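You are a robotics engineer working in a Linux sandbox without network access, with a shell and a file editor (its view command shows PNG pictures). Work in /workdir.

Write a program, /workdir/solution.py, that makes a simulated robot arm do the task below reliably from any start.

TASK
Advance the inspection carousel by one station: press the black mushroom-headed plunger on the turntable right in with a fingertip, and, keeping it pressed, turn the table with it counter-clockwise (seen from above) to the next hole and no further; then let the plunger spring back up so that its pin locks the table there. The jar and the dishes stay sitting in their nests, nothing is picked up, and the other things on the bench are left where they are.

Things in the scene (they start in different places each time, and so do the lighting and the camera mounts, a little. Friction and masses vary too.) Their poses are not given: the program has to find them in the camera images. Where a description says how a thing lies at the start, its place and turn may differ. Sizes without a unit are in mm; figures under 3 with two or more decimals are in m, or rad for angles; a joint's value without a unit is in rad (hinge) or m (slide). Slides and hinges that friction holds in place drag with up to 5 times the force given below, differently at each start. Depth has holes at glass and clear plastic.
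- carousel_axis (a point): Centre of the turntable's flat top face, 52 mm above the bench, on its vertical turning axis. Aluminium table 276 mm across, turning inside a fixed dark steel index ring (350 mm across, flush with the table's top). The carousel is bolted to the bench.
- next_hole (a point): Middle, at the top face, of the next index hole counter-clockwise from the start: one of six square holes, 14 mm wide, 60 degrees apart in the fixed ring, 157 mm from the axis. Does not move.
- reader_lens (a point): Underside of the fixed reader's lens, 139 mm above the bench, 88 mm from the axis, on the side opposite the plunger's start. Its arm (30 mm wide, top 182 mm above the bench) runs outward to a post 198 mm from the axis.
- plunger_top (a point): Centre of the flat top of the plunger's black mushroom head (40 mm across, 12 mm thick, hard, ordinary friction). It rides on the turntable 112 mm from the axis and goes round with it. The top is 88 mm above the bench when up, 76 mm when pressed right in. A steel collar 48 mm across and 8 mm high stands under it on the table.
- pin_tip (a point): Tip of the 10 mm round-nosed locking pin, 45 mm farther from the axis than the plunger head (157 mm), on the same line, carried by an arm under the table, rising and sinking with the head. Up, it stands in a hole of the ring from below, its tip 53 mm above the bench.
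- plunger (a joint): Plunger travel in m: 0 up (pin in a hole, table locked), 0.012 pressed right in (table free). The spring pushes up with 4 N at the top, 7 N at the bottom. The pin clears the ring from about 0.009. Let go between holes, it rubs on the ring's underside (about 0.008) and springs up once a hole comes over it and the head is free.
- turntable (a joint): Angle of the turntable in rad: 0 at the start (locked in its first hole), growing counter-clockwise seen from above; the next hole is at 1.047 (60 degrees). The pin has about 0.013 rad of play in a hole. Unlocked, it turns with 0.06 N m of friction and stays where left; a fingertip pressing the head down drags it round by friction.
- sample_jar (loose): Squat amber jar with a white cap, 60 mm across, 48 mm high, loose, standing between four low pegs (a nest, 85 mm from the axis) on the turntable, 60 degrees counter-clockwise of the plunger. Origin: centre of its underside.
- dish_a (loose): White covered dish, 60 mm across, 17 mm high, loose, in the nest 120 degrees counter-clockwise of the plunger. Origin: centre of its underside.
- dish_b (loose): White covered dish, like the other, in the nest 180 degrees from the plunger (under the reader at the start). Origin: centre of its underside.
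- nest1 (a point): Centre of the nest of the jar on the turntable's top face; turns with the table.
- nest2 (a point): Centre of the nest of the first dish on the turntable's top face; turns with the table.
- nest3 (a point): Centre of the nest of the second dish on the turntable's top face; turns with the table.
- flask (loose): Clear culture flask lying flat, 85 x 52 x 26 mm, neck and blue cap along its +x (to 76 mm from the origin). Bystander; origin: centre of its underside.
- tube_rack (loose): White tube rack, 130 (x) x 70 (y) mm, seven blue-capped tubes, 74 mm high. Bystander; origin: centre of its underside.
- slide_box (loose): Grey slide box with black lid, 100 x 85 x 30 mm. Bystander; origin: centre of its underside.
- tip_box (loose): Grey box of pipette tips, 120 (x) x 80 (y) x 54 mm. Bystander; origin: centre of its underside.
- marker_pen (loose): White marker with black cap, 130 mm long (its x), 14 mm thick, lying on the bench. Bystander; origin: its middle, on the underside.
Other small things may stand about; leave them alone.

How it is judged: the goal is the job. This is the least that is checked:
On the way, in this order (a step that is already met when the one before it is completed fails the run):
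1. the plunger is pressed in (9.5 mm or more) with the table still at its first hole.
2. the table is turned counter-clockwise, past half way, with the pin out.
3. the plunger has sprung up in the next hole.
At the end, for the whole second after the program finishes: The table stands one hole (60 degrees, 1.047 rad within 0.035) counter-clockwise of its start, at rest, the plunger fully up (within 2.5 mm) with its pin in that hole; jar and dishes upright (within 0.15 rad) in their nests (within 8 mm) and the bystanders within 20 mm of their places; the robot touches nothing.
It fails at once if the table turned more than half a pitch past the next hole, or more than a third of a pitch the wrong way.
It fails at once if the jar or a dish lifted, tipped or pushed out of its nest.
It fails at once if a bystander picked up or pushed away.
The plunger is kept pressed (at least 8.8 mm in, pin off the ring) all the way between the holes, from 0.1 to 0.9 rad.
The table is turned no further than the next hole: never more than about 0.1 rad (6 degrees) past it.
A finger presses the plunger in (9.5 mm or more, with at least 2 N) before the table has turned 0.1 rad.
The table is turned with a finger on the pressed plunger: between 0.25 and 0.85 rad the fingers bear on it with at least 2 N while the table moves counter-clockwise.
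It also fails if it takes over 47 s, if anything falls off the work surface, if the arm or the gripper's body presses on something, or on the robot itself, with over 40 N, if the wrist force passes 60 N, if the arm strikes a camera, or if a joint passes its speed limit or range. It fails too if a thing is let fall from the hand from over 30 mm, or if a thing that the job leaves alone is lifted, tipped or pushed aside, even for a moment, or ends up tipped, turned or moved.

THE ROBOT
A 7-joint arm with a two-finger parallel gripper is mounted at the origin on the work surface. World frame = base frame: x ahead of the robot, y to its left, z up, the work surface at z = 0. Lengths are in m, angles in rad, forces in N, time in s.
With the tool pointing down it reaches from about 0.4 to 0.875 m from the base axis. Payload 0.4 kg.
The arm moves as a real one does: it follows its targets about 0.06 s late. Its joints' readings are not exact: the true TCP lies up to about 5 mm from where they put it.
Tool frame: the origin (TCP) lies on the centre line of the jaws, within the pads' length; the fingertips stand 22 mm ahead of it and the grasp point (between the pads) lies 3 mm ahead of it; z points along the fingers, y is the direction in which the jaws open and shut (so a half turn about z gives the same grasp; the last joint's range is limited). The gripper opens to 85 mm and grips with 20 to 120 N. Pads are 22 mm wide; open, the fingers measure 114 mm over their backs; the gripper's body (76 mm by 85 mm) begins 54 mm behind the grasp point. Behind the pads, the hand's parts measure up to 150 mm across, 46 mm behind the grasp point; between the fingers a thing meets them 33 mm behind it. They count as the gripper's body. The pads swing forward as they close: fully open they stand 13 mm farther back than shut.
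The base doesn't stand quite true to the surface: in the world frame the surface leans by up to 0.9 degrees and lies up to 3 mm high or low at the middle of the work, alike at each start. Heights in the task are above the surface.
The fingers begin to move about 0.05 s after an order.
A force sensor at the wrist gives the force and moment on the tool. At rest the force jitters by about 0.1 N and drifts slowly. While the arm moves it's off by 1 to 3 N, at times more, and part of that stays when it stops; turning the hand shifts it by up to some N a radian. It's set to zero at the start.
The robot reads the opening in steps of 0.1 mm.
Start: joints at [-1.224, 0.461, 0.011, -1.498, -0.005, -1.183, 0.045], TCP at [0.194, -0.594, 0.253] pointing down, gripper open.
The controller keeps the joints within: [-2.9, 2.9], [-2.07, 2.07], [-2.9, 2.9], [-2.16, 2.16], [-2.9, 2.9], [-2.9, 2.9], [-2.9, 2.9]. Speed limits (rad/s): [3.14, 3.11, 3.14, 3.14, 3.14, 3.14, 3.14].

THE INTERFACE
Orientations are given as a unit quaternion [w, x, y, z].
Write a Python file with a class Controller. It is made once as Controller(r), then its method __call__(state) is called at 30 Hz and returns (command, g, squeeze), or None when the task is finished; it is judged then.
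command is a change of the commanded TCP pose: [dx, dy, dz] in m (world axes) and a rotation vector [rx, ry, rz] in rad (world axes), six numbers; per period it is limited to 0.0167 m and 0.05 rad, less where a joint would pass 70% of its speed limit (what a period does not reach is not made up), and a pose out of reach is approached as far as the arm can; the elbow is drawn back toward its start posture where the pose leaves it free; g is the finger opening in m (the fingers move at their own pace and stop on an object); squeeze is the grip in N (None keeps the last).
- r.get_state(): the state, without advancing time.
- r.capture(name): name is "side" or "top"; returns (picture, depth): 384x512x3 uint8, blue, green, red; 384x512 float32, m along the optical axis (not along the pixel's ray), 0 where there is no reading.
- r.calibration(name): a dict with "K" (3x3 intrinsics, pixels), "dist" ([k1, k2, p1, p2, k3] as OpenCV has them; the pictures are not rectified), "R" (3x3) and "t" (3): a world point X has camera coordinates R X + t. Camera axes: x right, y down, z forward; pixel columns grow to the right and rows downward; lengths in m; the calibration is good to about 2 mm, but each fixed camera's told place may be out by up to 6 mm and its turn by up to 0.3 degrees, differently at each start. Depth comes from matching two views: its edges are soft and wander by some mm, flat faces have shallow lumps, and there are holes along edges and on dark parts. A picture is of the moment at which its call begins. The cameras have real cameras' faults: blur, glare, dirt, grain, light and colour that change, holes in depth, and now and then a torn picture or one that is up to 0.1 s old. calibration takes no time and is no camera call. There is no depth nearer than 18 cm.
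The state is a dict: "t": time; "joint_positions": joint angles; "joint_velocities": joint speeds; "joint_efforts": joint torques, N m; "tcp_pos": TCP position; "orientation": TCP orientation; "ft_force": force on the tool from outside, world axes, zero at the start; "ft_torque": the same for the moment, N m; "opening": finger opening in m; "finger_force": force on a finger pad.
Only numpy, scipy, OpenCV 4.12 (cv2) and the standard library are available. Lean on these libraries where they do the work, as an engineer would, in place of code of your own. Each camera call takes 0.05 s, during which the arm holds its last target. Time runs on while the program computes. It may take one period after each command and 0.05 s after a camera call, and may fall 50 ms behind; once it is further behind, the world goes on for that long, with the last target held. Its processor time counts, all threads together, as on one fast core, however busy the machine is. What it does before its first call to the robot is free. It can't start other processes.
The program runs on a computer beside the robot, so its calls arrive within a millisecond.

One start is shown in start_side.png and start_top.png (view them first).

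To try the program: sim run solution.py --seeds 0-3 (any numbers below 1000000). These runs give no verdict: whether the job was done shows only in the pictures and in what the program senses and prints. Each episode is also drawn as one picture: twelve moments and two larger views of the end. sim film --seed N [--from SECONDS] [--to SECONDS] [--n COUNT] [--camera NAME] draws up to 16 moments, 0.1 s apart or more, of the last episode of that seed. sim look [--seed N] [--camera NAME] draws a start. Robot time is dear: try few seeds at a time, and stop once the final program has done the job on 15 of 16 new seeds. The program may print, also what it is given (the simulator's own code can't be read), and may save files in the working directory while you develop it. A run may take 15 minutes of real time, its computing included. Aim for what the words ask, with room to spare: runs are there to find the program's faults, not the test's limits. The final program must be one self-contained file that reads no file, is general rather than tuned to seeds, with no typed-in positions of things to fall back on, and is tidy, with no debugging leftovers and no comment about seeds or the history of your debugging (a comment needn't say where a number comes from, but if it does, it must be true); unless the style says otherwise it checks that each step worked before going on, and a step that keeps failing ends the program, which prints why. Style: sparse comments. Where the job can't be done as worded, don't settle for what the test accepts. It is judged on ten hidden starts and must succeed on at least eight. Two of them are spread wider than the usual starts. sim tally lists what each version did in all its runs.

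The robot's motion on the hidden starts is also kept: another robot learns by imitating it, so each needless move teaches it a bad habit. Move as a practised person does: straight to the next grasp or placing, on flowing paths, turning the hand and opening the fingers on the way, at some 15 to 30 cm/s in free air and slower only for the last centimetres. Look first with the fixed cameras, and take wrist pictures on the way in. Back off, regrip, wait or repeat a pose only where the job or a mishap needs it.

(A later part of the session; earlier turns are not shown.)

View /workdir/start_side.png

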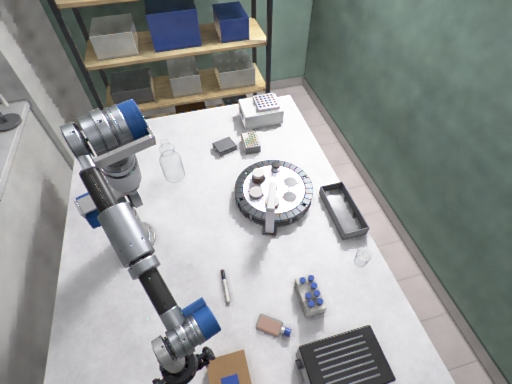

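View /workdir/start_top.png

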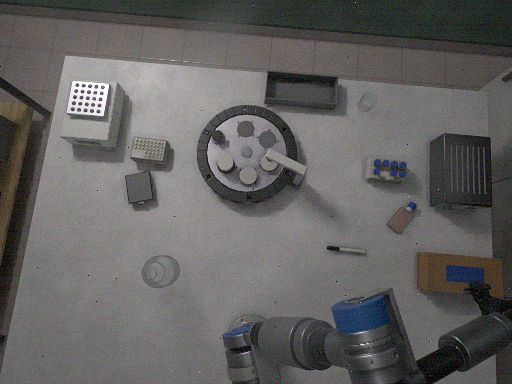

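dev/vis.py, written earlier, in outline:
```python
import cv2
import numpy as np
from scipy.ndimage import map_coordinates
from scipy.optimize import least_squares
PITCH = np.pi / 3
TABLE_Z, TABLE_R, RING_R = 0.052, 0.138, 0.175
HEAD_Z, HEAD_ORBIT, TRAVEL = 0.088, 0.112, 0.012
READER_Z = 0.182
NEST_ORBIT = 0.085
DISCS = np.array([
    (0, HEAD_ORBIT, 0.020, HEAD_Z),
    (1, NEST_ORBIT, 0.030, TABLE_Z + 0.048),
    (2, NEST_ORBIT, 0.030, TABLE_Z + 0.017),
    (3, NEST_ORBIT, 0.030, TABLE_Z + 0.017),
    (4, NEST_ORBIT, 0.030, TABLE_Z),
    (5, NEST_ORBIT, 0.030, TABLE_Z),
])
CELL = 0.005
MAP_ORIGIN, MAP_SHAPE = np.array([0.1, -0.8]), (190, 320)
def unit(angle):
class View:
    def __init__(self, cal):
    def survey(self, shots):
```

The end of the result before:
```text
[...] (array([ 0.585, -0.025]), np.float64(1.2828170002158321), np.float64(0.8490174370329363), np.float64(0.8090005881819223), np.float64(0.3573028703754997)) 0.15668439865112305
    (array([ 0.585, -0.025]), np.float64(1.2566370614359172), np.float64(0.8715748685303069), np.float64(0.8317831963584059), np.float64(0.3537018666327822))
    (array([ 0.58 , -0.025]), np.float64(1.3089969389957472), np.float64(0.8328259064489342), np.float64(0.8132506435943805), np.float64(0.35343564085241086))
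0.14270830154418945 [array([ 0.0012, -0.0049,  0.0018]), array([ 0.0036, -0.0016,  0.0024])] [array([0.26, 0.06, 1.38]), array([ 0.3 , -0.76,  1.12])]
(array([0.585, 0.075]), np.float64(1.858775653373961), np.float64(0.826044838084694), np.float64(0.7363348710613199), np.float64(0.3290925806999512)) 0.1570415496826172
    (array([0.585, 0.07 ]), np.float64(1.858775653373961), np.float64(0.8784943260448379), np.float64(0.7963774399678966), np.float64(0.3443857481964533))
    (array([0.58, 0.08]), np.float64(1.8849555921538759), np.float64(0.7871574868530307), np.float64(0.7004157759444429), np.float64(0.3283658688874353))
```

```bash
cd /workdir/dev; cat > t2.py <<'E'
import pickle,glob,time
from vis import *
def project(v,P):
    return cv2.projectPoints((P.reshape(-1,3)@v.R.T+v.t),np.zeros(3),np.zeros(3),v.K,v.dist)[0].reshape(P.shape[:-1]+(2,))
def samp(v,g,xy,z,ax):
    P=np.concatenate([xy,(z+(xy-ax)@v.plane[:2])[...,None]],-1)
    uv=project(v,P); return map_coordinates(g,[uv[...,1],uv[...,0]],order=1)
from scipy.optimize import minimize
for f in sorted(glob.glob('data/*.pkl')):
    d=pickle.load(open(f,'rb'));t=time.time()
    vs=[]
    for n in('top','side'):
        v=View(d[n+'_cal']);v.survey(d[n]);vs.append(v)
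    ax,th=coarse(vs)[:2]
    for v in vs:
        g=cv2.GaussianBlur(v.picture.astype(np.float32).mean(2),(0,0),0.7)
        def fit(c,r,z,sgn,n=48,w=0.002):
            u=unit(np.arange(n)*2*np.pi/n)
            def s(p):
                p=p*1e-3
                return -sgn*(samp(v,g,c+p[:2]+(r+p[2]-w)*u,z,ax)-samp(v,g,c+p[:2]+(r+p[2]+w)*u,z,ax)).mean()
            o=minimize(s,np.zeros(3),method='Nelder-Mead',options=dict(initial_simplex=np.vstack([np.zeros(3),2*np.eye(3)]),xatol=.02))
            return c+o.x[:2]*1e-3,r+o.x[2]*1e-3,-o.fun
        c,r,s=fit(ax,TABLE_R,TABLE_Z,1,120,0.006)
        c,r,s=fit(c,TABLE_R,TABLE_Z,1,120)
        print('axis',(c*1e3).round(1),round(r*1e3,1),round(s))
        for (k,o,rr,z),sg in zip(DISCS,(-1,1,1,1,-1,-1)):
            cc,r,s=fit(c+o*unit(th+k*PITCH),rr,z,sg)
            print('     %d ang %.3f orbit %.1f r %.1f s %.0f'%(k,(np.arctan2(*(cc-c)[::-1])-k*PITCH)%(2*np.pi),np.linalg.norm(cc-c)*1e3,r*1e3,s))
E
python3 t2.py
```

```text
axis [561.1 168. ] 136.9 40
     0 ang 3.525 orbit 112.2 r 19.9 s 28
     1 ang 3.494 orbit 85.2 r 26.3 s 48
     2 ang 3.519 orbit 84.4 r 29.5 s 44
     3 ang 3.523 orbit 84.7 r 29.6 s 36
     4 ang 3.505 orbit 84.9 r 31.3 s 11
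     5 ang 3.512 orbit 84.4 r 31.4 s 12
axis [567.9 154.8] 137.2 18
     0 ang 3.549 orbit 114.6 r 20.0 s 20
     1 ang 3.508 orbit 85.6 r 26.3 s 35
     2 ang 3.511 orbit 84.9 r 30.0 s 41
     3 ang 3.507 orbit 83.9 r 29.5 s 33
     4 ang 2.995 orbit 68.2 r 14.0 s 12
     5 ang 3.499 orbit 75.3 r 30.7 s 2
axis [600.8 -88.4] 137.7 52
     0 ang 1.307 orbit 110.9 r 18.9 s 26
     1 ang 1.323 orbit 86.8 r 26.0 s 50
     2 ang 1.309 orbit 85.1 r 29.3 s 38
     3 ang 1.297 orbit 85.1 r 29.2 s 26
     4 ang 1.310 orbit 86.5 r 30.8 s 30
     5 ang 1.301 orbit 86.0 r 31.0 s 29
axis [592.7 -88.1] 137.9 44
     0 ang 1.338 orbit 116.7 r 28.4 s 19
     1 ang 1.304 orbit 87.1 r 27.7 s 24
     2 ang 1.334 orbit 84.6 r 28.5 s 24
     3 ang 1.305 orbit 86.3 r 27.9 s 15
     4 ang 1.316 orbit 85.9 r 31.1 s 21
     5 ang 1.308 orbit 86.8 r 31.0 s 21
axis [ 573.1 -134.9] 137.9 47
     0 ang 2.449 orbit 112.8 r 19.7 s 31
     1 ang 2.427 orbit 86.1 r 26.3 s 48
     2 ang 2.438 orbit 84.9 r 29.6 s 40
     3 ang 2.439 orbit 85.3 r 30.1 s 32
     4 ang 2.434 orbit 84.6 r 31.5 s 13
     5 ang 2.437 orbit 84.5 r 31.6 s 18
axis [ 574.3 -131.5] 137.6 45
     0 ang 2.490 orbit 110.6 r 20.5 s 29
     1 ang 2.310 orbit 80.5 r 36.0 s 13
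     2 ang 2.538 orbit 80.7 r 35.7 s 9
     3 ang 2.508 orbit 84.2 r 33.9 s 15
     4 ang 2.439 orbit 83.0 r 28.3 s 23
     5 ang 2.452 orbit 83.5 r 28.8 s 38
axis [606.3 -84.1] 138.4 37
     0 ang 1.617 orbit 112.4 r 20.1 s 21
     1 ang 1.602 orbit 87.0 r 26.6 s 47
     2 ang 1.596 orbit 85.8 r 29.8 s 45
     3 ang 1.594 orbit 84.6 r 29.6 s 31
     4 ang 1.598 orbit 86.0 r 31.2 s 12
     5 ang 1.590 orbit 84.8 r 31.5 s 10
axis [608.5 -75.8] 138.5 44
     0 ang 1.635 orbit 98.9 r 14.3 s 36
     1 ang 1.511 orbit 88.5 r 33.7 s 15
     2 ang 1.679 orbit 93.7 r 21.7 s 18
     3 ang 1.635 orbit 84.2 r 31.3 s 9
     4 ang 1.613 orbit 88.2 r 29.3 s 30
     5 ang 1.584 orbit 86.1 r 29.6 s 41
axis [579.8 -28.3] 136.8 48
     0 ang 1.298 orbit 109.8 r 19.3 s 22
     1 ang 1.310 orbit 86.4 r 26.0 s 44
     2 ang 1.282 orbit 85.0 r 28.3 s 14
     3 ang 1.262 orbit 84.4 r 27.3 s 12
     4 ang 1.289 orbit 85.2 r 30.6 s 28
     5 ang 1.289 orbit 85.4 r 31.1 s 27
axis [578.3 -33. ] 137.7 25
     0 ang 1.290 orbit 116.4 r 27.3 s 12
     1 ang 1.318 orbit 85.4 r 27.5 s 24
     2 ang 1.302 orbit 85.7 r 29.3 s 14
     3 ang 1.301 orbit 85.3 r 29.0 s 8
     4 ang 1.301 orbit 85.0 r 30.9 s 17
     5 ang 1.310 orbit 85.0 r 30.8 s 15
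axis [580.5  68.8] 137.1 53
     0 ang 1.905 orbit 110.8 r 20.0 s 24
     1 ang 1.894 orbit 86.3 r 26.0 s 57
     2 ang 1.891 orbit 84.8 r 29.4 s 53
     3 ang 1.887 orbit 84.3 r 29.2 s 39
     4 ang 1.890 orbit 85.6 r 30.8 s 25
     5 ang 1.885 orbit 84.9 r 31.0 s 24
axis [579.1  75.5] 138.7 41
     0 ang 1.926 orbit 116.5 r 28.1 s 21
     1 ang 1.832 orbit 91.3 r 36.9 s 19
     2 ang 1.915 orbit 85.8 r 29.9 s 23
     3 ang 1.905 orbit 87.0 r 30.2 s 27
     4 ang 1.914 orbit 80.9 r 36.3 s 14
     5 ang 1.885 orbit 86.4 r 30.0 s 21
```

```bash
cd /workdir/dev; cat > mot.py <<'E'

from scipy.spatial.transform import Rotation
from scipy.optimize import minimize
import pickle, time
DT = 1/30
TIP = 0.022
def project(v,P):
    return cv2.projectPoints((P.reshape(-1,3)@v.R.T+v.t),np.zeros(3),np.zeros(3),v.K,v.dist)[0].reshape(P.shape[:-1]+(2,))
def samp(v,g,xy,z,ax):
    P=np.concatenate([xy,(z+(xy-ax)@v.plane[:2])[...,None]],-1)
    uv=project(v,P); return map_coordinates(g,[uv[...,1],uv[...,0]],order=1)
def fit(v,g,ax,c,r,z,sgn,n=48,w=0.002):
    u=unit(np.arange(n)*2*np.pi/n)
    def s(p):
        p=p*1e-3
        return -sgn*(samp(v,g,c+p[:2]+(r-w)*u,z,ax)-samp(v,g,c+p[:2]+(r+w)*u,z,ax)).mean()
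    o=minimize(s,np.zeros(2),method='Nelder-Mead',options=dict(initial_simplex=np.vstack([np.zeros(2),2*np.eye(2)]),xatol=.05,fatol=1))
    return c+o.x[:2]*1e-3
def down(yaw): return Rotation.from_euler('z',yaw)*Rotation.from_euler('x',np.pi)
def ease(u): return u**3*(10-15*u+6*u*u)
class Controller:
    def __init__(s,r):
        s.r=r; s.plan=s.run(); s.log=[]; s.d={}; s.ph=''; s.frames=[]
    def __call__(s,st):
        s.st=st
        c=next(s.plan,None)
        s.log.append((s.ph,st,s.pos.copy(),s.yaw))
        if c is None:
            s.d.update(log=s.log,frames=s.frames)
            pickle.dump(s.d,open('/workdir/dev/runs/%d.pkl'%time.time_ns(),'wb'))
        return c
    def go(s,p,yaw):
        d=np.r_[p-s.pos,0,0,yaw-s.yaw]; s.pos=np.array(p); s.yaw=yaw
        return d,0.0,40
    def snap(s,a):
        s.frames.append((a,s.r.get_state(),{n:s.r.capture(n) for n in('top','side')}))
    def run(s):
        vs=[]
        for n in('top','side'):
            s.d[n]=[s.r.capture(n) for _ in range(3)]; s.d[n+'_cal']=s.r.calibration(n)
            v=View(s.d[n+'_cal']);v.survey(s.d[n]);vs.append(v)
        ax,th=coarse(vs)[:2]
        cs=[]
        for v in vs[::-1]:
            g=cv2.GaussianBlur(v.picture.astype(np.float32).mean(2),(0,0),0.7)
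            c=fit(v,g,ax,ax,TABLE_R,TABLE_Z,1,120,.006);c=fit(v,g,ax,c,TABLE_R,TABLE_Z,1,120);cs.append(c)
        th=th+np.median([np.angle(complex(*(fit(v,g,ax,c+o*unit(th+k*PITCH),rr,z,sg)-c))*np.exp(-1j*(th+k*PITCH))) for (k,o,rr,z),sg in zip(DISCS,(-1,1,1,1,-1,-1))])
        ax=cs[0]*[.5,.35]+cs[1]*[.5,.65]
        print(cs,ax,th)
        s.d['ax']=ax;s.d['th']=th
        s.pos=p0=s.st['tcp_pos'].copy()
        x=Rotation.from_quat(s.st['orientation'],scalar_first=True).apply([1,0,0]); s.yaw=y0=np.arctan2(x[1],x[0])
        head=ax+HEAD_ORBIT*unit(th)
        y1=np.arctan2(head[1],head[0])-PITCH/2
        a=np.array([np.hypot(*p0[:2]),np.arctan2(p0[1],p0[0]),p0[2]])
        b=np.array([np.hypot(*head),np.arctan2(head[1],head[0]),HEAD_Z+TIP+.015])
        u=np.linspace(0,1,200)[:,None]
        c=np.r_[b[:2],a[2]]
        P=(1-u)**3*a+3*u*(1-u)**2*(a+.7*(c-a))+3*u*u*(1-u)*c+u**3*b
        P=np.c_[P[:,:1]*unit(P[:,1]),P[:,2]]
        L=np.r_[0,np.cumsum(np.linalg.norm(np.diff(P,axis=0),axis=1))]
        l=0;v=0
        s.ph='app'
        while l<L[-1]:
            v=min(v+.6*DT,.28,np.sqrt(.03**2+2*.4*(L[-1]-l))); l+=v*DT
            yield s.go([np.interp(l,L,P[:,i]) for i in range(3)],y0+(y1-y0)*min(1,l/L[-1]/.9))
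        s.ph='press'
        f0=s.st['ft_force'].copy()
        F=lambda: s.st['ft_force']-f0
        zc=None
        for i in range(200):
            f=F()[2]
            if zc is None and f>2.5: zc=s.st['tcp_pos'][2]
            if f>10: break
            v=.025 if zc is None or s.pos[2]>zc-.009 else .005
            yield s.go(s.pos-[0,0,v*DT],s.yaw)
            if s.pos[2]<HEAD_Z+TIP-.03: break
        s.ph='hold'
        for i in range(8):
            yield s.go(s.pos+[0,0,np.clip(.0003*(F()[2]-13),-.005,.005)*DT*3],s.yaw)
        s.snap(0)
        s.ph='turn'
        N=60;prev=0
        for i in range(1,N+1):
            a=PITCH*ease(i/N);da=a-prev;m=th+prev+da/2;prev=a
            fr=F()[:2]@unit(m)
            d=HEAD_ORBIT*da*unit(m+np.pi/2)+unit(m)*.001*(fr-np.clip(fr,-1.5,1.5))*DT
            yield s.go(s.pos+np.r_[d,np.clip(.001*(F()[2]-13),-.005,.005)*DT],s.yaw+da)
            if i in(30,40,46): s.snap(a)
        s.ph='end'
        for i in range(6): yield s.go(s.pos,s.yaw)
        s.snap(a);s.snap(a)
        s.ph='rel'
        for i in range(25): yield s.go(s.pos+[0,0,.025*DT],s.yaw)
        for i in range(15): yield s.go(s.pos+[0,0,.1*DT],s.yaw)
        for i in range(5): yield s.go(s.pos,s.yaw)
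        s.snap(a)
E
mkdir -p runs; cat vis.py mot.py > p1.py; cd ..; sim run dev/p1.py --seeds 0-2
```

```text
seed 0: ran (11.41 s, 0.14 s of it while the program computed)
  peaks (forces smoothed over 0.04 s; joint_speed as a share of its limit): {'wrist_N': 23.49, 'joint_speed': 0.29}
  printed:
    [array([ 0.59282724, -0.08804023]), array([ 0.60091104, -0.08841683])] [ 0.59686914 -0.08828502] 1.307734950471959
seed 1: ran (11.61 s, 0.17 s of it while the program computed)
  peaks (forces smoothed over 0.04 s; joint_speed as a share of its limit): {'wrist_N': 16.5, 'joint_speed': 0.32}
  printed:
    [array([0.56839746, 0.15512319]), array([0.5613543 , 0.16827066])] [0.56487588 0.16366905] 3.5198269166512297
seed 2: ran (11.38 s, 0.22 s of it while the program computed)
  peaks (forces smoothed over 0.04 s; joint_speed as a share of its limit): {'wrist_N': 24.41, 'joint_speed': 0.3}
  printed:
    [array([ 0.60847205, -0.07605556]), array([ 0.6063505 , -0.08398466])] [ 0.60741127 -0.08120948] 1.5922902234933693
seed 0 drawn, picture: /workdir/pics/film_9_0.png
seed 1 drawn, picture: /workdir/pics/film_9_1.png
seed 2 drawn, picture: /workdir/pics/film_9_2.png
3 run
```

View /workdir/pics/film_9_0.png

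```bash
cd /workdir/dev; python3 -c "import matplotlib" ; cat > l1.py <<'E'
import pickle,glob,sys,cv2
import numpy as np
from vis import unit
np.set_printoptions(precision=1,suppress=True,linewidth=200)
rows={'top':[],'side':[]}
for f in sorted(glob.glob('runs/*.pkl')):
    d=pickle.load(open(f,'rb'));print(f,d['th'])
    for i,(ph,st,p,y) in enumerate(d['log']):
        if (ph=='app' and i%15) or (ph in('turn',) and i%3)or (ph in('rel','end') and i%2): continue
        q=st['tcp_pos'][:2]-d['ax'];a=np.arctan2(q[1],q[0]);F=st['ft_force']
        print(ph,'%.2f'%st['t'],'z %.1f cmd %.1f r %.1f a %.3f'%(st['tcp_pos'][2]*1e3,p[2]*1e3,np.linalg.norm(q)*1e3,(a-d['th']+1)%(2*np.pi)-1),np.array([F[:2]@unit(a),F[:2]@unit(a+np.pi/2),F[2]]),(st['tcp_pos']-p)[:2]*1e3,'%.1f'%(st['opening']*1e3)) if f==sorted(glob.glob('runs/*.pkl'))[0] or ph in('turn',) else 0
    for n in rows:
        c=d[n+'_cal'];X=c['K']@(c['R']@np.r_[d['ax'],.05]+c['t']);u,v=(X[:2]/X[2]).astype(int)
        rows[n].append(np.hstack([cv2.resize(fr[2][n][0][v-64:v+64,u-64:u+64],None,fx=2.5,fy=2.5,interpolation=cv2.INTER_CUBIC) for fr in [d['frames'][k] for k in(0,1,2,4,6)]]))
for n in rows: cv2.imwrite(n+'.png',np.vstack(rows[n]))
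E
python3 l1.py
```

View /workdir/dev/top.png

View /workdir/dev/side.png

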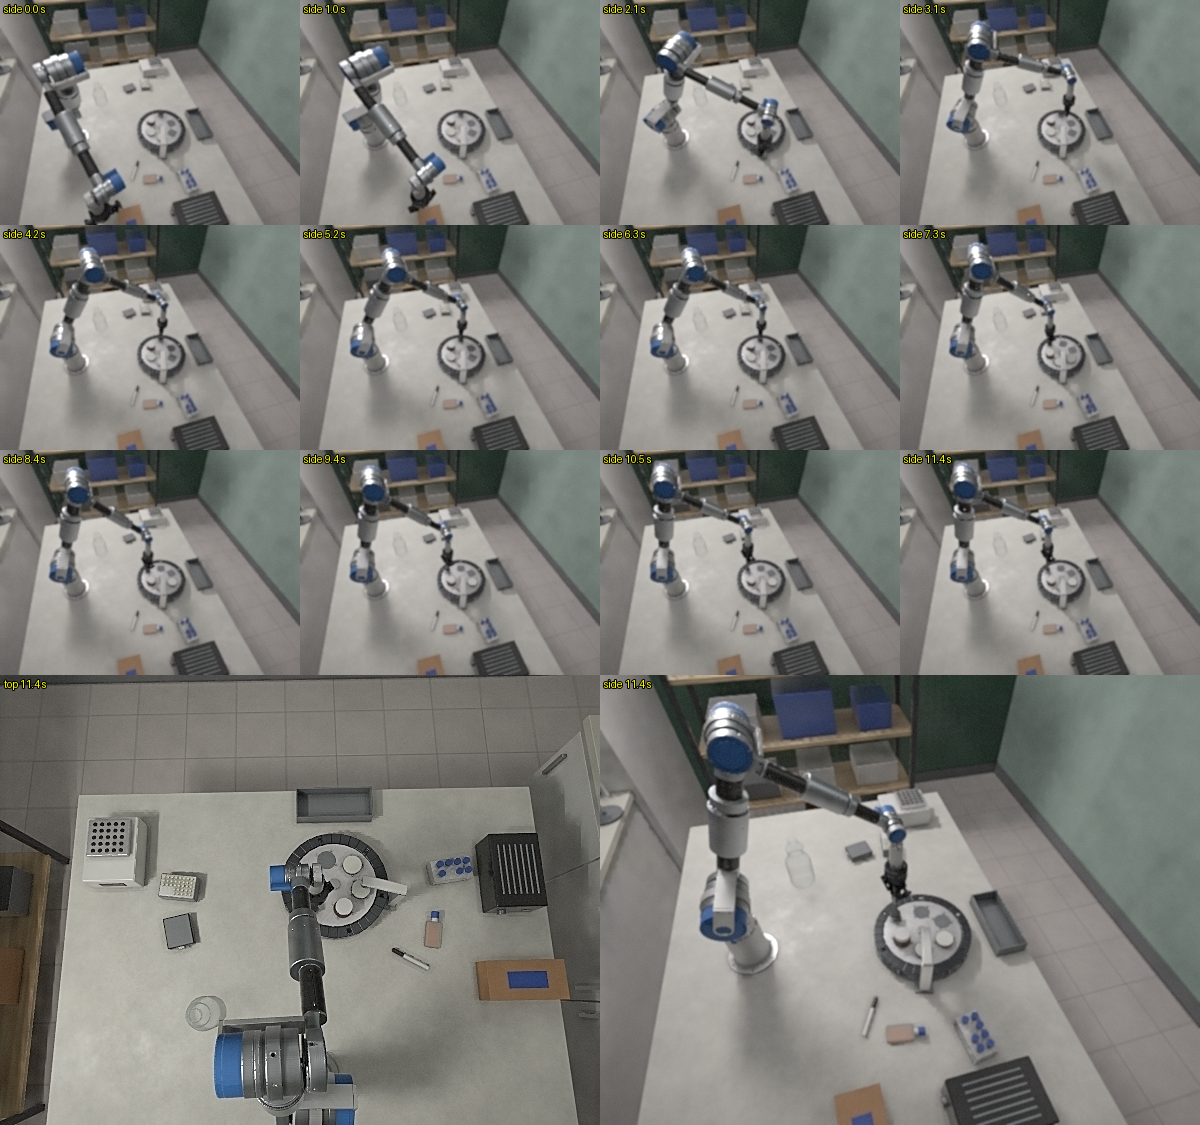

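```text
runs/1799213645472754595.pkl 1.307734950471959
app 0.00 z 252.5 cmd 252.5 r 646.8 a 2.731 [0. 0. 0.] [-0.6 -0.2] 85.4
app 0.94 z 252.9 cmd 252.5 r 592.8 a 2.790 [ 2.  -0.1 -1.2] [-20.7 -11.8] 20.3
app 1.44 z 253.0 cmd 252.1 r 467.4 a 2.915 [ 1.4  0.7 -0.4] [-16.4 -15.1] 0.0
app 1.94 z 251.6 cmd 250.4 r 337.7 a 3.048 [-0.3  1.6 -0.6] [-12.7 -18.4] 0.0
app 2.44 z 247.6 cmd 245.5 r 204.3 a 3.209 [-1.2 -0.5 -1.5] [ -8.4 -20.8] 0.0
app 2.94 z 240.1 cmd 231.9 r 71.0 a 3.556 [-0.8  1.1 -0.4] [ -3.4 -22. ] 0.0
app 3.44 z 206.3 cmd 186.1 r 70.4 a -0.202 [-0.2  0.6  1.6] [  2.3 -16.9] 0.0
app 3.94 z 131.3 cmd 125.0 r 113.2 a -0.007 [ 0.3  1.1 -1.6] [1.1 1. ] 0.0
press 3.98 z 128.7 cmd 124.2 r 112.5 a -0.007 [-0.4  0.6 -0.8] [0.8 0.2] 0.0
press 4.01 z 126.8 cmd 123.3 r 111.8 a -0.006 [ 0.3  0.6 -0.7] [ 0.6 -0.4] 0.0
press 4.04 z 125.6 cmd 122.5 r 111.5 a -0.006 [-0.1  0.5 -0. ] [ 0.5 -0.6] 0.0
press 4.08 z 124.8 cmd 121.7 r 111.4 a -0.006 [-0.2  0.3  0.2] [ 0.5 -0.8] 0.0
press 4.11 z 124.1 cmd 120.8 r 111.4 a -0.007 [-0.1  0.2  0.1] [ 0.6 -0.8] 0.0
press 4.14 z 123.5 cmd 120.0 r 111.4 a -0.007 [-0.8  0.3 -0.3] [ 0.6 -0.8] 0.0
press 4.17 z 122.8 cmd 119.2 r 111.5 a -0.007 [-0.4  0.4  0.1] [ 0.6 -0.7] 0.0
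press 4.21 z 122.1 cmd 118.3 r 111.5 a -0.007 [-0.1  0.1  0.2] [ 0.6 -0.7] 0.0
press 4.24 z 121.3 cmd 117.5 r 111.6 a -0.007 [-0.4  0.2  0.5] [ 0.6 -0.6] 0.0
press 4.28 z 120.4 cmd 116.7 r 111.6 a -0.007 [-0.2  0.1  0.4] [ 0.6 -0.6] 0.0
press 4.31 z 119.5 cmd 115.8 r 111.6 a -0.007 [-0.1  0.3 -0.5] [ 0.6 -0.5] 0.0
press 4.34 z 118.6 cmd 115.0 r 111.7 a -0.006 [-0.5  0.8 -0.5] [ 0.6 -0.5] 0.0
press 4.38 z 117.6 cmd 114.2 r 111.7 a -0.006 [ 0.1  1.  -0.1] [ 0.6 -0.5] 0.0
press 4.41 z 116.7 cmd 113.3 r 111.7 a -0.006 [0.3 0.9 0.1] [ 0.5 -0.5] 0.0
press 4.44 z 115.7 cmd 112.5 r 111.7 a -0.005 [-0.2  0.3 -0.1] [ 0.4 -0.4] 0.0
press 4.47 z 114.8 cmd 111.7 r 111.7 a -0.003 [ 0.5  0.3 -0.4] [ 0.3 -0.4] 0.0
press 4.51 z 113.8 cmd 110.8 r 111.6 a -0.003 [-0.4  0.6  2.4] [ 0.2 -0.4] 0.0
press 4.54 z 113.1 cmd 110.0 r 111.6 a -0.003 [0.4 0.7 3.3] [ 0.2 -0.4] 0.0
press 4.58 z 112.4 cmd 109.2 r 111.7 a -0.003 [-0.1  1.1  3.5] [ 0.2 -0.4] 0.0
press 4.61 z 111.6 cmd 108.3 r 111.6 a -0.003 [-0.1  1.3  3.9] [ 0.2 -0.4] 0.0
press 4.64 z 110.9 cmd 107.5 r 111.6 a -0.003 [-0.3  0.9  3.9] [ 0.2 -0.4] 0.0
press 4.67 z 110.1 cmd 106.7 r 111.6 a -0.003 [-0.7  1.5  4. ] [ 0.3 -0.4] 0.0
press 4.71 z 109.3 cmd 105.8 r 111.6 a -0.003 [-0.7  1.6  4.8] [ 0.3 -0.4] 0.0
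press 4.74 z 108.4 cmd 105.0 r 111.6 a -0.003 [-0.7  1.6  4.8] [ 0.3 -0.4] 0.0
press 4.78 z 107.6 cmd 104.2 r 111.6 a -0.004 [-1.   1.9  4.9] [ 0.3 -0.5] 0.0
press 4.81 z 106.7 cmd 104.0 r 111.6 a -0.004 [-1.   1.9  4.9] [ 0.3 -0.5] 0.0
press 4.84 z 105.9 cmd 103.8 r 111.6 a -0.004 [-0.5  1.5  5.2] [ 0.3 -0.5] 0.0
press 4.88 z 105.2 cmd 103.7 r 111.6 a -0.004 [-0.7  0.9  5. ] [ 0.3 -0.5] 0.0
press 4.91 z 104.7 cmd 103.5 r 111.6 a -0.004 [-0.1  0.1  5.2] [ 0.3 -0.5] 0.0
press 4.94 z 104.5 cmd 103.3 r 111.6 a -0.004 [ 0.1 -0.1  5.6] [ 0.3 -0.5] 0.0
press 4.97 z 104.3 cmd 103.2 r 111.6 a -0.004 [-0.1 -0.3  5.2] [ 0.3 -0.5] 0.0
press 5.01 z 104.1 cmd 103.0 r 111.6 a -0.003 [ 0.  -0.7  5.4] [ 0.3 -0.5] 0.0
press 5.04 z 104.0 cmd 102.8 r 111.6 a -0.003 [-0.1 -0.7  5.5] [ 0.2 -0.5] 0.0
press 5.08 z 103.8 cmd 102.7 r 111.6 a -0.002 [ 0.1 -0.9  5.4] [ 0.1 -0.5] 0.0
press 5.11 z 103.6 cmd 102.5 r 111.6 a -0.001 [ 0.1 -0.3  5.7] [-0.  -0.4] 0.0
press 5.14 z 103.3 cmd 102.3 r 111.6 a 0.001 [ 0.  -0.2  5.2] [-0.2 -0.4] 0.0
press 5.17 z 103.1 cmd 102.2 r 111.6 a 0.002 [-0.2 -0.5  5.8] [-0.3 -0.4] 0.0
press 5.21 z 102.9 cmd 102.0 r 111.6 a 0.003 [ 0.1 -0.8  5.8] [-0.4 -0.3] 0.0
press 5.24 z 102.6 cmd 101.8 r 111.6 a 0.004 [ 0.2 -0.9  6.2] [-0.5 -0.3] 0.0
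press 5.28 z 102.4 cmd 101.7 r 111.6 a 0.005 [ 0.2 -0.8  6.1] [-0.7 -0.3] 0.0
press 5.31 z 102.1 cmd 101.5 r 111.6 a 0.006 [ 0.4 -1.   5.7] [-0.8 -0.2] 0.0
press 5.34 z 101.9 cmd 101.3 r 111.6 a 0.007 [ 0.7 -0.8  6.2] [-0.9 -0.2] 0.0
press 5.38 z 101.8 cmd 101.2 r 111.6 a 0.008 [0.9 0.1 8.8] [-0.9 -0.2] 0.0
press 5.41 z 101.8 cmd 101.0 r 111.6 a 0.007 [0.6 0.9 9.2] [-0.9 -0.2] 0.0
hold 5.44 z 101.8 cmd 100.9 r 111.6 a 0.007 [ 0.5  1.2 10.2] [-0.9 -0.2] 0.0
hold 5.47 z 101.8 cmd 100.9 r 111.6 a 0.007 [ 0.5  1.1 10.5] [-0.9 -0.2] 0.0
hold 5.51 z 101.8 cmd 100.8 r 111.6 a 0.007 [ 0.4  1.2 10.8] [-0.9 -0.2] 0.0
hold 5.54 z 101.8 cmd 100.8 r 111.6 a 0.007 [ 0.3  1.1 10.5] [-0.9 -0.2] 0.0
hold 5.58 z 101.8 cmd 100.7 r 111.6 a 0.007 [ 0.5  1.2 10.5] [-0.9 -0.2] 0.0
hold 5.61 z 101.8 cmd 100.7 r 111.6 a 0.007 [ 0.6  1.2 11. ] [-0.9 -0.2] 0.0
hold 5.64 z 101.8 cmd 100.7 r 111.6 a 0.007 [ 0.5  1.4 11.1] [-0.9 -0.2] 0.0
hold 5.67 z 101.8 cmd 100.7 r 111.6 a 0.007 [ 0.5  1.2 11.4] [-0.9 -0.2] 0.0
turn 5.84 z 101.8 cmd 100.6 r 111.6 a 0.007 [ 0.4  1.1 11.3] [-0.8 -0.2] 0.0
turn 5.94 z 101.7 cmd 100.5 r 111.6 a 0.007 [ 0.5  1.1 11.7] [-0.3 -0.4] 0.0
turn 6.04 z 101.8 cmd 100.4 r 111.6 a 0.007 [-0.1  1.2 11. ] [ 1.3 -0.8] 0.0
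turn 6.14 z 101.6 cmd 100.6 r 111.6 a 0.007 [-1.   2.2 22.4] [ 4.4 -1.5] 0.0
turn 6.24 z 101.6 cmd 101.1 r 111.5 a 0.013 [-0.3 -1.1 21.7] [ 8.4 -2.3] -0.0
turn 6.34 z 101.6 cmd 101.6 r 111.3 a 0.058 [ 0.3 -0.7 20.7] [ 9.8 -2.3] -0.0
turn 6.44 z 101.6 cmd 102.1 r 111.3 a 0.127 [-1.6 -0.7 18. ] [10.3 -1.7] -0.0
turn 6.54 z 101.6 cmd 102.6 r 111.1 a 0.204 [-3.3 -0.6 16.5] [11.  -0.9] -0.0
turn 6.64 z 101.6 cmd 102.9 r 110.9 a 0.292 [-2.9 -2.2 15. ] [11.4 -0.1] -0.0
turn 6.74 z 101.5 cmd 103.1 r 110.6 a 0.388 [-3.1 -1.6 13.8] [11.5  0.9] -0.0
turn 6.94 z 101.5 cmd 103.2 r 110.2 a 0.533 [-1.7  0.6 13.7] [6.4 0.6] 0.0
turn 7.04 z 101.5 cmd 103.4 r 110.1 a 0.569 [-4.6 -4.4 11. ] [12.4  3.5] -0.0
turn 7.14 z 101.5 cmd 103.4 r 109.7 a 0.684 [-2.7 -0.2 13.5] [9.6 3.3] 0.0
turn 7.24 z 101.5 cmd 103.2 r 109.5 a 0.777 [-3.6 -1.5  8.2] [8.1 3.2] 0.0
turn 7.44 z 101.5 cmd 103.3 r 109.3 a 0.847 [-1.4 -3.  12.6] [7.7 3.5] 0.0
turn 7.54 z 101.5 cmd 103.0 r 109.2 a 0.911 [-3.7 -1.3  9.7] [6.5 3.3] 0.0
turn 7.74 z 101.5 cmd 103.0 r 108.9 a 0.966 [-0.5 -2.  13.6] [5.2 2.2] 0.0
turn 7.84 z 101.5 cmd 102.9 r 109.1 a 0.996 [-5.9  0.2  9.2] [4.2 2.2] 0.0
turn 7.94 z 101.5 cmd 102.7 r 108.9 a 1.011 [-3.1 -0.5 11.9] [3.7 2.1] 0.0
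turn 8.04 z 101.4 cmd 103.0 r 108.6 a 1.027 [ 1.9 -0.1 16.7] [2.9 0.9] 0.0
end 8.11 z 101.5 cmd 103.1 r 108.7 a 1.033 [ 0.  -0.9 15.5] [2.5 0.5] 0.0
end 8.18 z 101.5 cmd 103.1 r 108.7 a 1.039 [-1.2 -1.  14.5] [2.  0.1] 0.0
end 8.24 z 101.5 cmd 103.1 r 108.8 a 1.046 [-2.7 -0.9 13.9] [ 1.4 -0.4] 0.0
rel 8.31 z 101.5 cmd 104.0 r 108.8 a 1.052 [-3.4 -0.3 11.2] [ 0.9 -0.9] 0.0
rel 8.57 z 101.6 cmd 105.6 r 108.9 a 1.058 [-4.2  0.3  7.8] [ 0.4 -1.3] 0.0
rel 8.64 z 101.9 cmd 107.3 r 109.0 a 1.059 [-5.1 -0.1  5.9] [ 0.2 -1.3] 0.0
rel 8.71 z 102.9 cmd 109.0 r 109.0 a 1.062 [-5.2  0.1  6.2] [-0.1 -1.5] 0.0
rel 8.78 z 104.3 cmd 110.6 r 109.1 a 1.064 [-5.8 -0.9  5.2] [-0.2 -1.6] 0.0
rel 8.84 z 105.9 cmd 112.3 r 109.2 a 1.064 [-4.4 -0.3  4.6] [-0.3 -1.6] 0.0
rel 8.91 z 107.4 cmd 114.0 r 109.7 a 1.066 [-2.7  0.2  3.1] [-0.9 -1.3] 0.0
rel 8.97 z 109.0 cmd 115.6 r 110.8 a 1.067 [-3.2  0.1  3.8] [-1.7 -0.7] 0.0
rel 9.04 z 111.6 cmd 117.3 r 110.8 a 1.066 [-2.5  0.7  3.7] [-1.6 -0.6] 0.0
rel 9.11 z 114.2 cmd 119.0 r 111.1 a 1.067 [-0.   1.2 -0.1] [-1.9 -0.5] 0.0
rel 9.18 z 116.1 cmd 120.6 r 112.1 a 1.070 [ 0.4  1.2 -0.1] [-2.9 -0. ] 0.0
rel 9.24 z 118.4 cmd 122.3 r 111.9 a 1.067 [ 0.4  0.9 -0.5] [-2.5  0.1] 0.0
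rel 9.31 z 120.9 cmd 124.0 r 111.3 a 1.063 [-0.2  1.3 -0.4] [-1.8  0. ] 0.0
rel 9.38 z 123.2 cmd 130.6 r 110.9 a 1.060 [-0.1  0.6 -0.6] [-1.2 -0.1] 0.0
rel 9.44 z 127.8 cmd 137.3 r 111.1 a 1.063 [0.9 0.9 0.4] [-1.6 -0.2] 0.0
rel 9.51 z 135.0 cmd 144.0 r 110.6 a 1.060 [ 0.8  1.2 -0.5] [-1.  -0.2] 0.0
rel 9.57 z 142.9 cmd 150.6 r 110.0 a 1.055 [-0.4  0.5 -0.3] [-0.3 -0.3] 0.0
rel 9.64 z 150.3 cmd 157.3 r 109.8 a 1.053 [-1.8  0.7  0.5] [ 0.1 -0.3] 0.0
rel 9.71 z 157.2 cmd 164.0 r 109.7 a 1.053 [ 0.4  1.2 -0.7] [ 0.1 -0.3] 0.0
rel 9.78 z 163.8 cmd 170.6 r 109.8 a 1.053 [ 0.3  0.8 -0.2] [ 0.1 -0.3] 0.0
rel 9.84 z 170.3 cmd 174.0 r 109.8 a 1.054 [0.4 0.7 0.5] [ 0.1 -0.3] 0.0
rel 9.91 z 175.8 cmd 174.0 r 109.3 a 1.050 [0.7 0.8 0.5] [ 0.7 -0.4] 0.0
rel 9.97 z 176.9 cmd 174.0 r 109.1 a 1.048 [ 0.4  1.1 -0.3] [ 1.  -0.4] 0.0
runs/1799213646445919802.pkl 1.5922902234933693
turn 5.82 z 101.6 cmd 100.4 r 111.6 a 0.005 [ 0.5  0.1 11. ] [-0.5 -0.5] 0.0
turn 5.92 z 101.6 cmd 100.2 r 111.5 a 0.005 [ 0.3 -0.3  9.1] [ 0.  -0.4] 0.0
turn 6.02 z 101.6 cmd 99.9 r 111.5 a 0.005 [0.3 0.2 8.1] [ 1.7 -0.4] 0.0
turn 6.12 z 101.5 cmd 100.0 r 111.5 a 0.005 [ 0.8  1.1 21.3] [ 4.8 -0.3] 0.0
turn 6.22 z 101.5 cmd 100.5 r 111.5 a 0.009 [-0.4 -3.2 22.6] [9.1 0.1] -0.0
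turn 6.32 z 101.4 cmd 101.0 r 111.7 a 0.056 [ 1.1 -1.7 22.5] [10.3  0.9] -0.0
turn 6.42 z 101.4 cmd 101.5 r 112.0 a 0.120 [ 0.1 -2.3 19.3] [11.  2.] -0.0
turn 6.52 z 101.4 cmd 102.0 r 112.2 a 0.196 [-0.3 -3.1 17.8] [11.5  3.3] -0.0
turn 6.62 z 101.4 cmd 102.4 r 112.5 a 0.283 [-0.8 -2.1 14.8] [11.6  4.7] -0.0
turn 6.72 z 101.4 cmd 102.6 r 112.7 a 0.377 [ 1.6 -5.  13.4] [11.2  6.1] -0.0
turn 6.92 z 101.4 cmd 102.9 r 113.1 a 0.518 [ 2.8 -1.4 16.9] [6.2 4.9] -0.0
turn 7.02 z 101.5 cmd 103.3 r 113.1 a 0.557 [ 0.8 -6.5 12.1] [11.   9.1] -0.0
turn 7.12 z 101.4 cmd 103.4 r 113.4 a 0.669 [ 1.3 -4.1 13.9] [8.1 8.5] -0.0
turn 7.22 z 101.5 cmd 103.5 r 113.5 a 0.762 [ 2.2 -3.4 11.5] [6.2 7.9] -0.0
turn 7.42 z 101.4 cmd 103.8 r 113.5 a 0.835 [ 2.3 -3.8 14.7] [5.4 7.6] -0.0
turn 7.52 z 101.5 cmd 103.6 r 113.7 a 0.899 [ 0.5 -3.4  9.7] [4.  6.9] -0.0
turn 7.72 z 101.5 cmd 103.8 r 113.7 a 0.955 [ 3.3 -3.3 13.4] [2.9 5.2] -0.0
turn 7.82 z 101.5 cmd 103.7 r 113.9 a 0.983 [ 0.5 -1.  10. ] [2.4 4.8] -0.0
turn 7.92 z 101.5 cmd 103.5 r 113.9 a 0.998 [ 0.9 -1.9 11.4] [2.1 4.4] -0.0
turn 8.02 z 101.5 cmd 103.9 r 113.7 a 1.019 [ 4.7 -1.8 16.6] [1.5 2.3] -0.0
runs/1799213646973114027.pkl 3.5198269166512297
turn 6.08 z 100.5 cmd 99.4 r 113.1 a 0.004 [ 4.2 -1.1 12.1] [-0.5 -0.5] 0.0
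turn 6.17 z 100.5 cmd 99.2 r 113.1 a 0.004 [ 3.8 -2.6 11.8] [-0.6  0.3] 0.0
turn 6.28 z 100.5 cmd 99.2 r 113.1 a 0.009 [ 3.8 -3.  12.8] [-1.   1.8] 0.0
turn 6.38 z 100.5 cmd 99.1 r 113.2 a 0.018 [ 4.  -3.4 12.1] [-1.9  4.4] 0.0
turn 6.47 z 100.5 cmd 99.1 r 113.2 a 0.043 [ 3.1 -3.1 11.5] [-3.   6.6] -0.0
turn 6.58 z 100.6 cmd 99.0 r 113.5 a 0.101 [ 3.  -3.9 11.6] [-3.7  6.7] -0.0
turn 6.67 z 100.6 cmd 99.1 r 113.7 a 0.171 [ 5.  -3.  13.9] [-4.4  6.9] -0.0
turn 6.78 z 100.7 cmd 99.2 r 114.1 a 0.248 [ 3.6 -4.4 11.2] [-5.6  7.2] -0.0
turn 6.88 z 100.7 cmd 99.0 r 114.5 a 0.335 [ 3.  -2.7 13.6] [-6.8  6.9] -0.0
turn 6.97 z 100.8 cmd 99.2 r 115.1 a 0.432 [ 4.4 -4.6 14.1] [-7.5  5.9] -0.0
turn 7.17 z 100.9 cmd 99.2 r 115.7 a 0.540 [ 2.8 -6.3 11.5] [-7.2  3.9] -0.0
turn 7.28 z 101.0 cmd 99.2 r 116.0 a 0.613 [ 6.6 -2.8 13.7] [-9.3  4.4] -0.0
turn 7.38 z 101.0 cmd 99.3 r 116.8 a 0.717 [ 5.1 -3.7 13.3] [-7.8  2.1] -0.0
turn 7.58 z 101.1 cmd 99.4 r 117.5 a 0.832 [ 4.  -2.4 12.9] [-3.6 -0.8] -0.0
turn 7.67 z 101.2 cmd 99.3 r 117.6 a 0.861 [ 6.4 -3.6 13.1] [-7.   0.3] -0.0
turn 7.88 z 101.2 cmd 99.3 r 118.2 a 0.954 [ 3.7 -1.9 12.1] [-1.8 -1.8] 0.0
turn 7.97 z 101.2 cmd 99.3 r 118.3 a 0.970 [ 4.  -3.2 13.1] [-3.5 -1.4] -0.0
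turn 8.07 z 101.3 cmd 99.3 r 118.5 a 1.007 [ 6.2 -2.9 13.3] [-1.3 -1.7] -0.0
turn 8.18 z 101.3 cmd 99.4 r 118.7 a 1.024 [ 5.3 -2.8 13. ] [-0.2 -1.4] -0.0
turn 8.28 z 101.3 cmd 99.2 r 118.9 a 1.034 [ 2.  -2.8 11.7] [ 0.9 -1.7] -0.0
Traceback (most recent call last):
  File "<string>", line 1, in <module>
    import matplotlib
ModuleNotFoundError: No module named 'matplotlib'
```

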